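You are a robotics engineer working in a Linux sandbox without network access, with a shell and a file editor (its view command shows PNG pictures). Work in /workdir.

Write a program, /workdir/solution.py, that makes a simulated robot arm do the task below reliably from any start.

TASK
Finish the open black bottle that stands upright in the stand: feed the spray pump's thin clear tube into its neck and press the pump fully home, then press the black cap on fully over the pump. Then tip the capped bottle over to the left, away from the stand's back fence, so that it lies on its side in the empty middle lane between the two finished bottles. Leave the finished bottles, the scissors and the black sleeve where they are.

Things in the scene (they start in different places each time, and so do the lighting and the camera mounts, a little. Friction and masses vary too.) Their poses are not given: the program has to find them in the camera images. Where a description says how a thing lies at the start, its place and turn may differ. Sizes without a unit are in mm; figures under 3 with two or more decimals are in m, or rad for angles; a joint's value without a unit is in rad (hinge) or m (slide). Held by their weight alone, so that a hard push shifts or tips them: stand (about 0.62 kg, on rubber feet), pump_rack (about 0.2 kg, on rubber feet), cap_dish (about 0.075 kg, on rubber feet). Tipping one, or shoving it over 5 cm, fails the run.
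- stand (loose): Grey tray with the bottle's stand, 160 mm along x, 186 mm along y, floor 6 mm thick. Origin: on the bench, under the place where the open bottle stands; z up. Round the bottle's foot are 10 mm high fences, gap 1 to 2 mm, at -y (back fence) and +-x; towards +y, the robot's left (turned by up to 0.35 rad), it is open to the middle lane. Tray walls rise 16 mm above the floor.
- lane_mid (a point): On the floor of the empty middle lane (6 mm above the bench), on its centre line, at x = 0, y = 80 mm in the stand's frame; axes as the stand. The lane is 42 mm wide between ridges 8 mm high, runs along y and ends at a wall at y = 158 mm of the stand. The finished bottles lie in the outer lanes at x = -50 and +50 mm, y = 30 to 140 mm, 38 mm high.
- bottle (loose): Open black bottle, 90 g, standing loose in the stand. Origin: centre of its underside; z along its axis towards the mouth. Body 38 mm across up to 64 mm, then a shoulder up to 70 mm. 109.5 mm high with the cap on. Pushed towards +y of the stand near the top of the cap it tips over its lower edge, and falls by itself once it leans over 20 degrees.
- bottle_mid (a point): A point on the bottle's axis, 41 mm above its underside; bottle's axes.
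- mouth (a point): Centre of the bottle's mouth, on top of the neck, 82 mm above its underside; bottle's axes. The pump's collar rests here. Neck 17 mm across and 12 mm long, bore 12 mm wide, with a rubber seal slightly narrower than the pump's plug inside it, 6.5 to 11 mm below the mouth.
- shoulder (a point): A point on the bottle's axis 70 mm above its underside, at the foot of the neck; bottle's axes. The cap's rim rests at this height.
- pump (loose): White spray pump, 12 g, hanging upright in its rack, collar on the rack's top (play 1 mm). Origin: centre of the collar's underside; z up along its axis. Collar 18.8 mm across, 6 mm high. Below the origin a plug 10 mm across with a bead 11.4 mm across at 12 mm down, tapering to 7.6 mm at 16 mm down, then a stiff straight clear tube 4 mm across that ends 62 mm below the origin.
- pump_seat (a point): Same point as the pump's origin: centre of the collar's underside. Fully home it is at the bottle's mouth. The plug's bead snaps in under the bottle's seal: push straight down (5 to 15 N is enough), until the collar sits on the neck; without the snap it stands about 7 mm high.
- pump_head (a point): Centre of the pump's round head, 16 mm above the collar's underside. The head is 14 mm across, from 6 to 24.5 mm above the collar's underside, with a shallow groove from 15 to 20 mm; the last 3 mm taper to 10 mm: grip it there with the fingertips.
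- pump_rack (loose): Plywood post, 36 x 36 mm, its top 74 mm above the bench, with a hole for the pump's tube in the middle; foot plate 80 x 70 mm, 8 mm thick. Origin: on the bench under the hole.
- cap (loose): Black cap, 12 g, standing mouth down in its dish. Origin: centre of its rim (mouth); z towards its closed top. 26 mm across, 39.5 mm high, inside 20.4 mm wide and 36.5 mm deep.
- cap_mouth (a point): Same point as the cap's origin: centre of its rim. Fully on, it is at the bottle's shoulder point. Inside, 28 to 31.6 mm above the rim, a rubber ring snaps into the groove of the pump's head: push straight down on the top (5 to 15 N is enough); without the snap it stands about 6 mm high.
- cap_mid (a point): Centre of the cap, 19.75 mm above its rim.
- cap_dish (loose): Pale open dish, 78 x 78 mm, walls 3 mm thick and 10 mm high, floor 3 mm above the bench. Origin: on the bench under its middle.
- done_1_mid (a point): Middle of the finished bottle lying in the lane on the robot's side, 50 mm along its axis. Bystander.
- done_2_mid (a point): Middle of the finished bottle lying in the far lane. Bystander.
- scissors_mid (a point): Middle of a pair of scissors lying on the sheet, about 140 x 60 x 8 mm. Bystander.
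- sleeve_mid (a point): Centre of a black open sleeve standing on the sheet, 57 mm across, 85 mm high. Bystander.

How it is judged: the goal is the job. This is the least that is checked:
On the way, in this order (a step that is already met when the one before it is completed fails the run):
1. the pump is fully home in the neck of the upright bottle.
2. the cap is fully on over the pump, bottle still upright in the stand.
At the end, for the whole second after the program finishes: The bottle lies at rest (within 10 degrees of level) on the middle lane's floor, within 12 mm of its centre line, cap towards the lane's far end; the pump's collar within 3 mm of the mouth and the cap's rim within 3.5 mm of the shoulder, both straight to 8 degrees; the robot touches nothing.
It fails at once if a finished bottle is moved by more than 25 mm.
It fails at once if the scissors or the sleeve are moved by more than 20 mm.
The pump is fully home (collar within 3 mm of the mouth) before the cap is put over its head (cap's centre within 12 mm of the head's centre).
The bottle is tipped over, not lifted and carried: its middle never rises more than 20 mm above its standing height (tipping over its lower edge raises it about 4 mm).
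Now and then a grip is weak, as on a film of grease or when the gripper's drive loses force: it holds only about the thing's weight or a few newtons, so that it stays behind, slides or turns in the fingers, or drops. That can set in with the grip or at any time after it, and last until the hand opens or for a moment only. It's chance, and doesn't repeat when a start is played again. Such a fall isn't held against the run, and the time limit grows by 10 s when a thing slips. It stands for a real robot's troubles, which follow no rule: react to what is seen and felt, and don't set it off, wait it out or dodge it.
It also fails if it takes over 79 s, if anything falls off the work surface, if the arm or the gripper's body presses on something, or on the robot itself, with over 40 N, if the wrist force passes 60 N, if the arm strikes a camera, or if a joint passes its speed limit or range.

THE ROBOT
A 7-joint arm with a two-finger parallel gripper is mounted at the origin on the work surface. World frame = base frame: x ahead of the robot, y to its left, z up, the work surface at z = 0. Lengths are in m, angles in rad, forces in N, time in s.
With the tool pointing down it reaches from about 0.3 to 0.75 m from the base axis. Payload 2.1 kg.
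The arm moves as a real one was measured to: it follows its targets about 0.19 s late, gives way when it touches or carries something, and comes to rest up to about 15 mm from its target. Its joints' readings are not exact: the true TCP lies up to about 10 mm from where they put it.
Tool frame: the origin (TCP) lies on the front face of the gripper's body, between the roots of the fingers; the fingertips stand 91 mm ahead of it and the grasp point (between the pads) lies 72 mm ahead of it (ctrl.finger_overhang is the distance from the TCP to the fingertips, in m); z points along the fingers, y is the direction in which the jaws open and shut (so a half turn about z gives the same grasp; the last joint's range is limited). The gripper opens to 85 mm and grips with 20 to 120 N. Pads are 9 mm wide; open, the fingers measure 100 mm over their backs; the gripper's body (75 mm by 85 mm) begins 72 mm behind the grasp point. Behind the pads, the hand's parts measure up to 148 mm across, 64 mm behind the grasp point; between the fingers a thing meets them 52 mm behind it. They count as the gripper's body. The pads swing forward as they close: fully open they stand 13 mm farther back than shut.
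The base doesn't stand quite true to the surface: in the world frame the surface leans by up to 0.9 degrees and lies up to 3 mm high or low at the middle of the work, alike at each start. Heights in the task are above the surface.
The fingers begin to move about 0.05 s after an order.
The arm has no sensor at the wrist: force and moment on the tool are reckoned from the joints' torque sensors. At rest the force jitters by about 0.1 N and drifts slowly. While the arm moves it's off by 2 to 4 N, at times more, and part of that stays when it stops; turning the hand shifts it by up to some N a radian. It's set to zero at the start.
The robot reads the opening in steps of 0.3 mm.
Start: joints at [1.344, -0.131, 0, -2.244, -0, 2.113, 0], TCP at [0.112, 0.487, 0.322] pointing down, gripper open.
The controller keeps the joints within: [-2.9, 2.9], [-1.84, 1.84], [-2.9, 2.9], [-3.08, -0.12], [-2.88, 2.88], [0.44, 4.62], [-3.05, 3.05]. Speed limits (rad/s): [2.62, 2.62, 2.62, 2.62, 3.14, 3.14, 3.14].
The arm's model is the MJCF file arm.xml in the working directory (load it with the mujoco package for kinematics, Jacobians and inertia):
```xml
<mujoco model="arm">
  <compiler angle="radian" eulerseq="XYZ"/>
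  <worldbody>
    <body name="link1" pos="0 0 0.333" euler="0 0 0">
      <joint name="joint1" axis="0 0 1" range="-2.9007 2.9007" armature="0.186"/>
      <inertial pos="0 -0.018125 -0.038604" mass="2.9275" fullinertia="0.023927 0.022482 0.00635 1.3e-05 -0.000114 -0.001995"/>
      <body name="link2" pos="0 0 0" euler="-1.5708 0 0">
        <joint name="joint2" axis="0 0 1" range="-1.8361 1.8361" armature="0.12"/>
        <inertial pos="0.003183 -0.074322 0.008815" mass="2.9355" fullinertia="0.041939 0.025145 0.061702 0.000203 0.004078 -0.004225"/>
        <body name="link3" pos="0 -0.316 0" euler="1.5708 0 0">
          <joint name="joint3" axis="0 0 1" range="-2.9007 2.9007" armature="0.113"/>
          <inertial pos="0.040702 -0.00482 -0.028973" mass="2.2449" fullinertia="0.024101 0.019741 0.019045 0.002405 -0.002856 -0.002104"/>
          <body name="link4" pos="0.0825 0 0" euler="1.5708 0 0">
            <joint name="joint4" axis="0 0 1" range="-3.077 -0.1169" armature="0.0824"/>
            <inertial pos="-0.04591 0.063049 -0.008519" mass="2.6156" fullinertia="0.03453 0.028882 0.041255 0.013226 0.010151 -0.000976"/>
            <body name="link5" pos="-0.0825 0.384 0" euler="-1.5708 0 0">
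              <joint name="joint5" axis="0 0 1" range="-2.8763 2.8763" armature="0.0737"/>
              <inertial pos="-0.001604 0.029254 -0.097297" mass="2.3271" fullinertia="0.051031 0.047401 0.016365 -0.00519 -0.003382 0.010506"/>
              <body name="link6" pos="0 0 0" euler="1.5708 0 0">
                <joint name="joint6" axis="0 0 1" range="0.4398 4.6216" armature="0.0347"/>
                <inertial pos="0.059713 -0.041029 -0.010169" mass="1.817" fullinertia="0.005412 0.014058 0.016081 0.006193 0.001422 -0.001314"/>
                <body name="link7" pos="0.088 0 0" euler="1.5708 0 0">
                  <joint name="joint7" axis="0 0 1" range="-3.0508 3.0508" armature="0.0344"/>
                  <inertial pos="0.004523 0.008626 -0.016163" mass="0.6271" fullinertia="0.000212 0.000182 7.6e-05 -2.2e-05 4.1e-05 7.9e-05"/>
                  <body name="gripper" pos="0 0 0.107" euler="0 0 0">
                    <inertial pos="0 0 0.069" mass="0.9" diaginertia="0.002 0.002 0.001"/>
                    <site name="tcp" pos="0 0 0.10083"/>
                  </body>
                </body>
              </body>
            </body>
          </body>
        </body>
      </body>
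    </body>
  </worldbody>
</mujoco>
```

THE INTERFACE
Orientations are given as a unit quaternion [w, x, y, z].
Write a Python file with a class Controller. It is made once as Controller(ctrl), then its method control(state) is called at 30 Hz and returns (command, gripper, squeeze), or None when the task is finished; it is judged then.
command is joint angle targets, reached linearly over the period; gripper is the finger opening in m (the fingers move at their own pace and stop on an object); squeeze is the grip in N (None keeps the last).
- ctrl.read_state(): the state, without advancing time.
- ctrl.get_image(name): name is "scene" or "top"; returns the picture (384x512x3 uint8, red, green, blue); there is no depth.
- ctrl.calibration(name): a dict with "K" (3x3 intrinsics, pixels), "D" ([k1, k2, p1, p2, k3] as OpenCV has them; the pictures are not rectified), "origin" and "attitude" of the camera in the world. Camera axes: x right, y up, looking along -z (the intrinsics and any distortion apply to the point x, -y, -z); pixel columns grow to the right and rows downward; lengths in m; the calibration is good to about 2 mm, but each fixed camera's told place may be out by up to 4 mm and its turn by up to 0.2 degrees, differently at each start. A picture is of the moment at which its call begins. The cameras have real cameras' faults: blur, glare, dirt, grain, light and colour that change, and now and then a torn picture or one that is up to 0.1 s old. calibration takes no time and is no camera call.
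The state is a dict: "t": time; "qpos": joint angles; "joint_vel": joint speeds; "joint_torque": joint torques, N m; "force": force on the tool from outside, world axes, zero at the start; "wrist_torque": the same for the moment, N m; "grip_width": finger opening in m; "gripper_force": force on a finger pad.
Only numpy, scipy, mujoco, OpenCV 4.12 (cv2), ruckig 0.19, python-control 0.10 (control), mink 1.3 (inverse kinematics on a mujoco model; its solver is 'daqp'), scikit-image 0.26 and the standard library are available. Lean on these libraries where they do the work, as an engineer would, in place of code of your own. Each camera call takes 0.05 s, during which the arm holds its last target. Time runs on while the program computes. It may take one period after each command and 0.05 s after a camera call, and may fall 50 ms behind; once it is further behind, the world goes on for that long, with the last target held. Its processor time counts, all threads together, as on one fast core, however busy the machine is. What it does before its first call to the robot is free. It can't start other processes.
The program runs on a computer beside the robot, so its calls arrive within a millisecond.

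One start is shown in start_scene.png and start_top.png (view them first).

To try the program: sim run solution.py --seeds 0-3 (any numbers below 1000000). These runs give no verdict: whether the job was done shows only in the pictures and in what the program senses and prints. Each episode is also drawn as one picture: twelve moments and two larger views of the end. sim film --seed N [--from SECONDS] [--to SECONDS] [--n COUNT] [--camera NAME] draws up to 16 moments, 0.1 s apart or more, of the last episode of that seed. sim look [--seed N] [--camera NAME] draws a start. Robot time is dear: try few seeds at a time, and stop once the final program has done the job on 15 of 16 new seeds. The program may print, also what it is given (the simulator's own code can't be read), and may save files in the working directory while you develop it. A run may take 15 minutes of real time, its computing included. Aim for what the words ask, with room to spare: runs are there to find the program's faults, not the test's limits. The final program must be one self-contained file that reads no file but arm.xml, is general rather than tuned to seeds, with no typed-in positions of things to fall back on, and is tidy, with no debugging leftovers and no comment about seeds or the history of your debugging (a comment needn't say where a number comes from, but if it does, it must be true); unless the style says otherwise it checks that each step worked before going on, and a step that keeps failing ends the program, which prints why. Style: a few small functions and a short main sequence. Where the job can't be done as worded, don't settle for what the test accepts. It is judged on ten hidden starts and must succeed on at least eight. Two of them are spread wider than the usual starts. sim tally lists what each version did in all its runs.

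View /workdir/start_scene.png

View /workdir/start_top.png

```bash
cd /workdir; ls -la; sim --help; sim run --help; sim look --help; sim film --help; nproc; python -V
```

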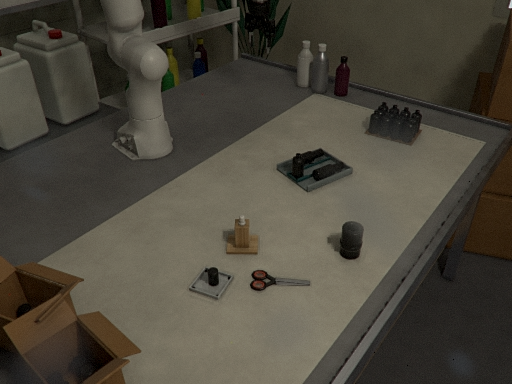

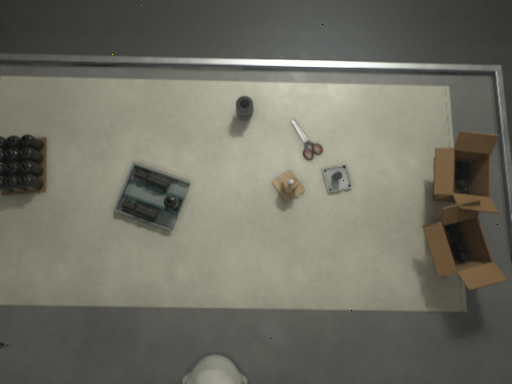

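```text
total 512
drwxr-xr-x  3 agent agent   4096 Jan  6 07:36 .
drwxr-xr-x 23 root  root    4096 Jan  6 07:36 ..
-rw-r--r--  1 agent agent   2520 Jan  1  1970 arm.xml
drwxr-xr-x  2 agent agent   4096 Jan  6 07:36 pics
-rw-r--r--  1 agent agent 286838 Jan  1  1970 start_scene.png
-rw-r--r--  1 agent agent 214739 Jan  1  1970 start_top.png
usage: sim [-h] {run,look,film,tally} ...

positional arguments:
  {run,look,film,tally}

options:
  -h, --help            show this help message and exit
usage: sim run [-h] [--seeds SEEDS] [--film] program

positional arguments:
  program

options:
  -h, --help     show this help message and exit
  --seeds SEEDS
  --film
usage: sim look [-h] [--seed SEED] [--camera CAMERA]

options:
  -h, --help       show this help message and exit
  --seed SEED
  --camera CAMERA
usage: sim film [-h] [--seed SEED] [--from START] [--to STOP] [--n N]
                [--camera CAMERA]

options:
  -h, --help       show this help message and exit
  --seed SEED
  --from START
  --to STOP
  --n N
  --camera CAMERA
4
Python 3.13.15
```

```bash
cd /workdir; mkdir -p dev data; cat > dev/grab.py <<'E'
import numpy as np, pickle, time, os, glob
class Controller:
    def __init__(s, ctrl):
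        s.c=ctrl
        d={n:dict(cal=ctrl.calibration(n), im=[ctrl.get_image(n) for _ in range(6)]) for n in ("scene","top")}
        d['state']=ctrl.read_state()
        k=len(glob.glob('data/g*.pkl'))
        pickle.dump(d,open('data/g%02d.pkl'%k,'wb'))
        print(k,{n:d[n]['cal'] for n in ("scene","top")}, d['state'], ctrl.finger_overhang, [a for a in dir(ctrl) if a[0]!='_'])
    def control(s,st): return None
E
sim run dev/grab.py --seeds 0-1; ls data pics; sim tally
```

```text
seed 0: ran (1.9 s)
  peaks (forces smoothed over 0.04 s; joint_speed as a share of its limit): {'wrist_N': 0.04, 'joint_speed': 0.0}
  printed:
    0 {'scene': {'K': array([[484.05333333,   0.        , 268.94      ],
           [  0.        , 484.05333333, 202.91333333],
           [  0.        ,   0.        ,   1.        ]]), 'D': array([-0.0024,  0.    ,  0.    ,  0.    ,  0.    ]), 'origin': array([ 1.20170277, -0.93173313,  0.86031737]), 'attitude': array([0.85090612, 0.42284602, 0.1427335 , 0.27710497])}, 'top': {'K': array([[391.672,   0.   , 253.028],
           [  0.   , 391.672, 173.652],
           [  0.   ,   0.   ,   1.   ]]), 'D': array([0., 0., 0., 0., 0.]), 'origin': array([ 0.37132539, -0.10796273,  1.20259582]), 'attitude': array([-0.69505999, -0.06769937,  0.06843416,  0.71247819])}} {'t': 0.6, 'qpos': array([ 1.34397310e+00, -1.31737613e-01,  2.58515172e-05, -2.24458177e+00,
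            3.10405125e-05,  2.11236404e+00,  4.81421703e-05]), 'joint_vel': array([ 5.41952435e-06, -2.57522226e-04, -2.20770536e-04,  1.64665800e-03,
            8.87495989e-04, -5.33608313e-04, -1.73676121e-04]), 'joint_torque': array([ -0.34816129, -26.17552852,  -0.47910996,  23.26408723,
             0.62217151,   2.39099154,   0.06177868]), 'force': array([-0.04184149, -0.21973909,  0.06655285]), 'wrist_torque': array([-0.0158157 ,  0.00712846,  0.00820192]), 'gripper_force': 0.0, 'grip_width': 0.085525} 0.0906 ['IKError', 'calibration', 'finger_overhang', 'get_image', 'read_state']
seed 1: ran (1.9 s)
  peaks (forces smoothed over 0.04 s; joint_speed as a share of its limit): {'wrist_N': 0.04, 'joint_speed': 0.0}
  printed:
    1 {'scene': {'K': array([[484.05333333,   0.        , 268.94      ],
           [  0.        , 484.05333333, 202.91333333],
           [  0.        ,   0.        ,   1.        ]]), 'D': array([-0.0024,  0.    ,  0.    ,  0.    ,  0.    ]), 'origin': array([ 1.20319138, -0.95374734,  0.82384744]), 'attitude': array([0.84495643, 0.43821146, 0.1424963 , 0.27150351])}, 'top': {'K': array([[391.672,   0.   , 253.028],
           [  0.   , 391.672, 173.652],
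           [  0.   ,   0.   ,   1.   ]]), 'D': array([0., 0., 0., 0., 0.]), 'origin': array([ 0.35656699, -0.09813502,  1.22541839]), 'attitude': array([-0.68880098, -0.07192951,  0.06970504,  0.71799761])}} {'t': 0.6, 'qpos': array([ 1.34400477e+00, -1.31737514e-01, -5.75522405e-06, -2.24457008e+00,
            1.16948824e-05,  2.11240801e+00, -7.77888438e-06]), 'joint_vel': array([-0.00014775,  0.00027754,  0.00015171, -0.00103079,  0.00040533,
            0.00178306, -0.00089166]), 'joint_torque': array([ -0.32593021, -26.10188176,  -0.46156989,  23.24486148,
             0.66676741,   2.40221121,   0.04746076]), 'force': array([-0.031383  , -0.0685381 ,  0.08334805]), 'wrist_torque': array([-0.0106815 ,  0.00454255,  0.00633163]), 'gripper_force': 0.0, 'grip_width': 0.085525} 0.0906 ['IKError', 'calibration', 'finger_overhang', 'get_image', 'read_state']
2 run
data:
g00.pkl
g01.pkl

pics:
version 1, dev/grab.py: 2 runs, on seeds 0-1; peak wrist force 0 N, highest fall 0 mm
The program as it stands hasn't run.
```

```bash
cd /workdir; sim run dev/grab.py --seeds 2-13 | grep -c ran; ls data pics . ; cat > dev/show.py <<'E'
import pickle,cv2,numpy as np,glob
ds=[pickle.load(open(f,'rb')) for f in sorted(glob.glob('data/g*.pkl'))]
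for n in('scene','top'):
    ims=[d[n]['im'][0] for d in ds[:12]]
    cv2.imwrite(f'pics/all_{n}.png',np.vstack([np.hstack(ims[i:i+4]) for i in (0,4,8)])[...,::-1])
E
python dev/show.py
```

View /workdir/pics/all_scene.png

View /workdir/pics/all_top.png

```text
12
.:
arm.xml
data
dev
pics
start_scene.png
start_top.png

data:
g00.pkl
g01.pkl
g02.pkl
g03.pkl
g04.pkl
g05.pkl
g06.pkl
g07.pkl
g08.pkl
g09.pkl
g10.pkl
g11.pkl
g12.pkl
g13.pkl

pics:
```

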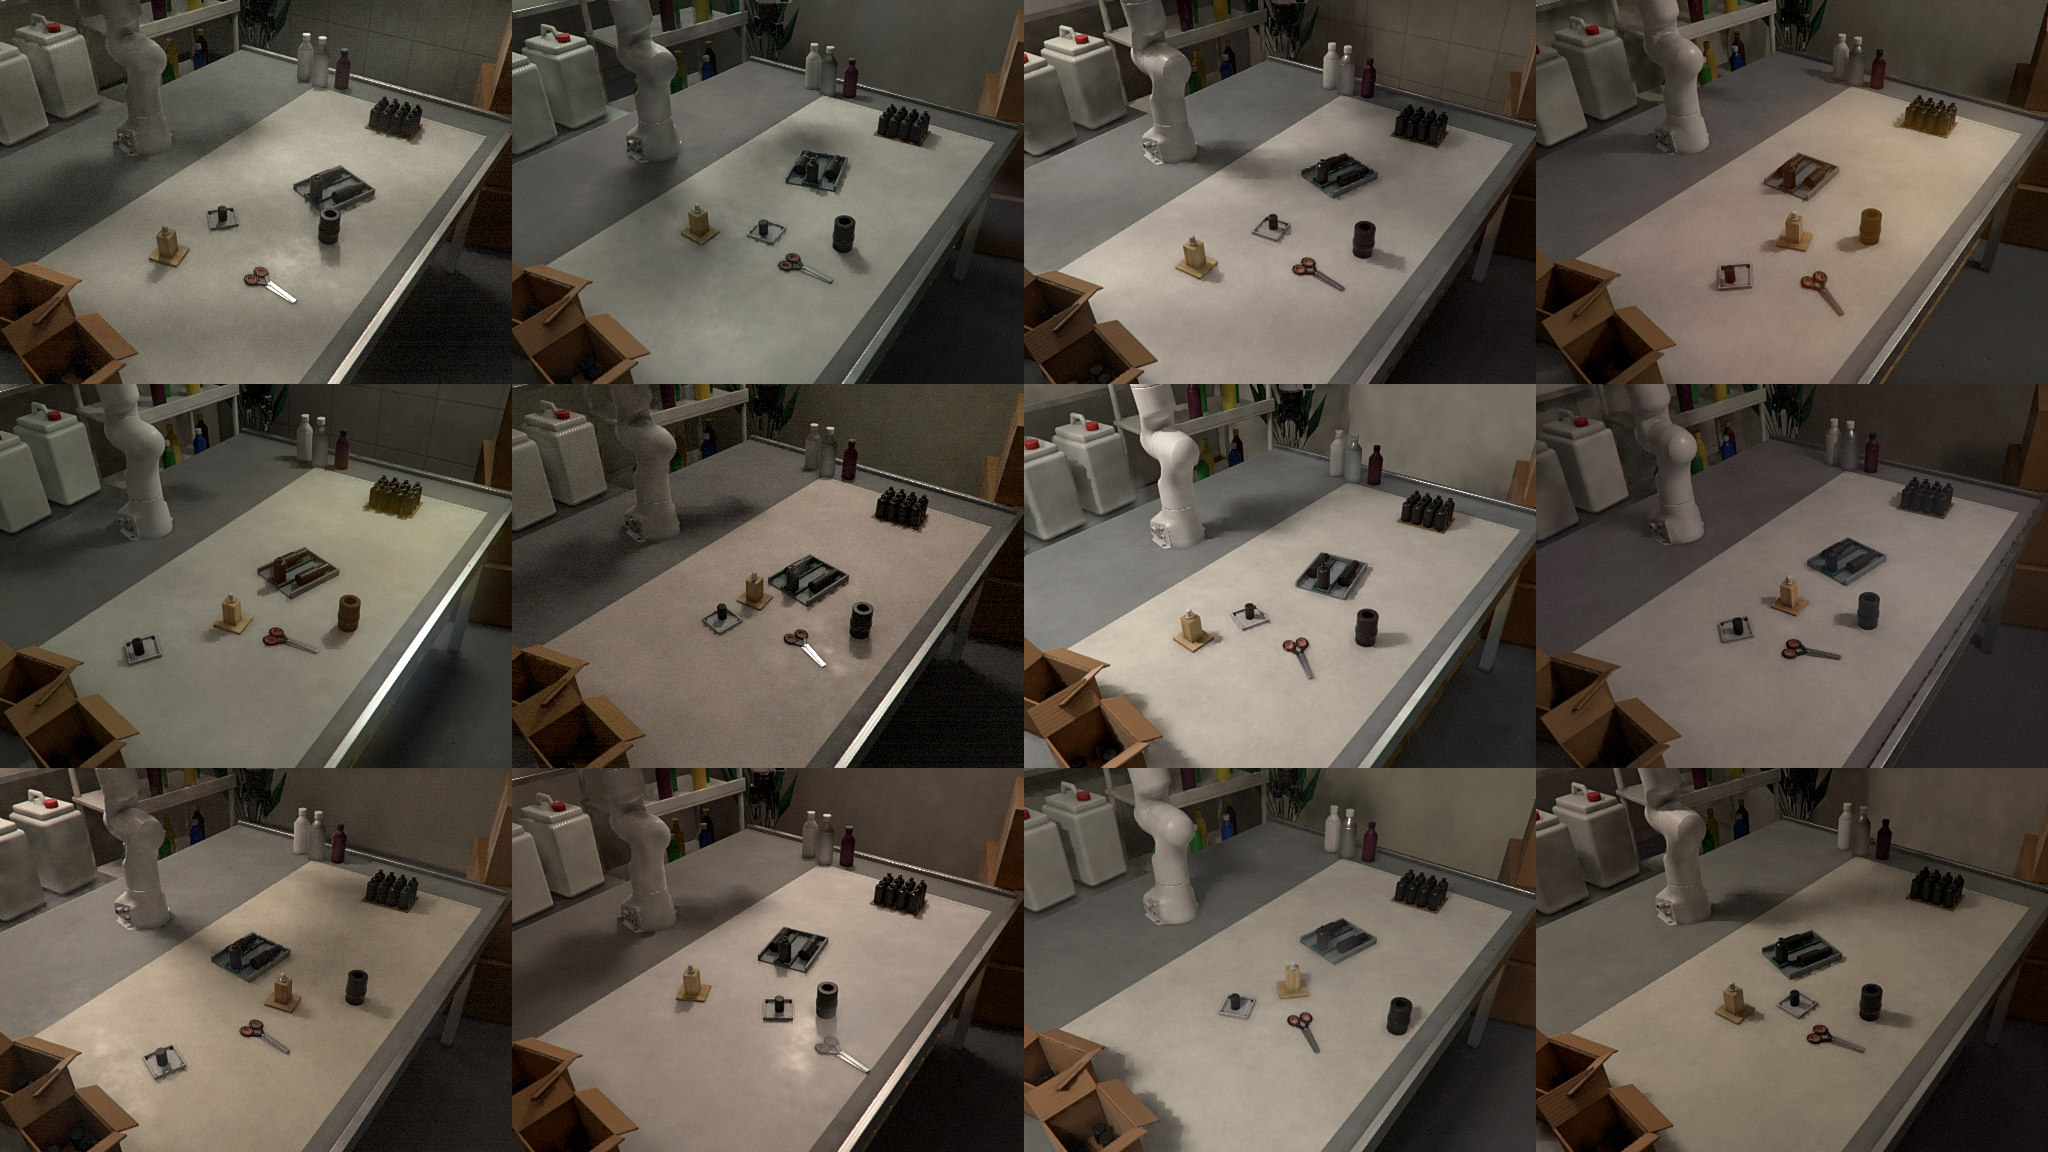

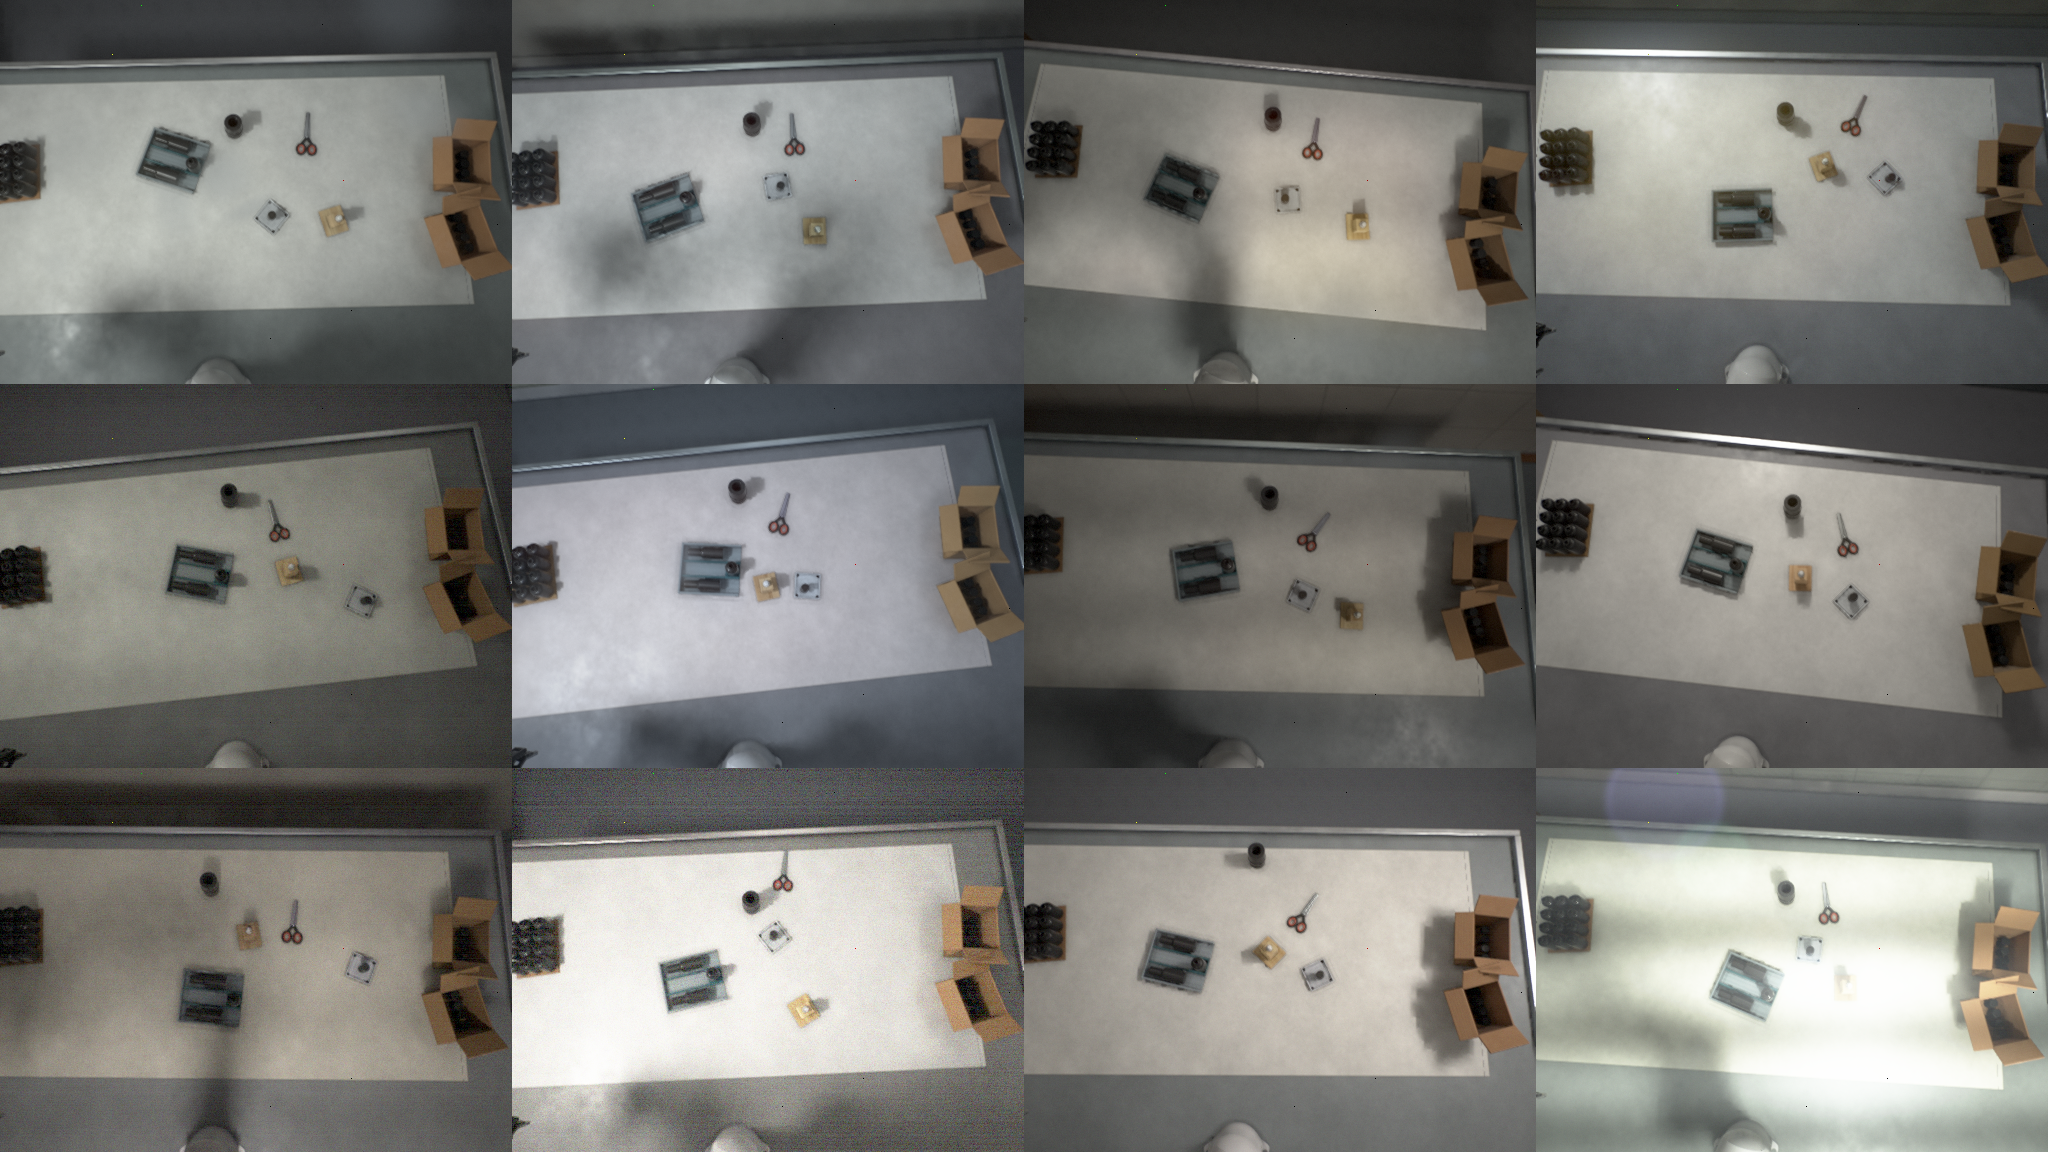

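```bash
cd /workdir; cat > dev/com.py <<'E'
import pickle,cv2,numpy as np,glob
from scipy.spatial.transform import Rotation as R
def load(): return [pickle.load(open(f,'rb')) for f in sorted(glob.glob('data/g*.pkl'))]
def proj(cal,P):
    M=R.from_quat(cal['attitude'],scalar_first=True).as_matrix()*[1,-1,-1]
    p=(np.asarray(P)-cal['origin'])@M; x=p[...,:2]/p[...,2:]
    x=x*(1+cal['D'][0]*(x**2).sum(-1,keepdims=True))
    return x*cal['K'][0,0]+cal['K'][:2,2]
E
cat > dev/show2.py <<'E'
from com import *
ds=load()
rows=[]
for k in (2,6,10,11):
    d=ds[k]; r=[]
    for n,(x0,y0) in (('scene',(130,135)),('top',(110,110))):
        im=np.median(d[n]['im'],0).astype(np.uint8)[y0:y0+150,x0:x0+260]
        r.append(cv2.resize(im,None,fx=4,fy=4,interpolation=cv2.INTER_CUBIC))
    rows.append(np.hstack(r))
cv2.imwrite('pics/z.png',np.vstack(rows[:2])[...,::-1])
cv2.imwrite('pics/z2.png',np.vstack(rows[2:])[...,::-1])
E
python dev/show2.py
```

View /workdir/pics/z.png

View /workdir/pics/z2.png

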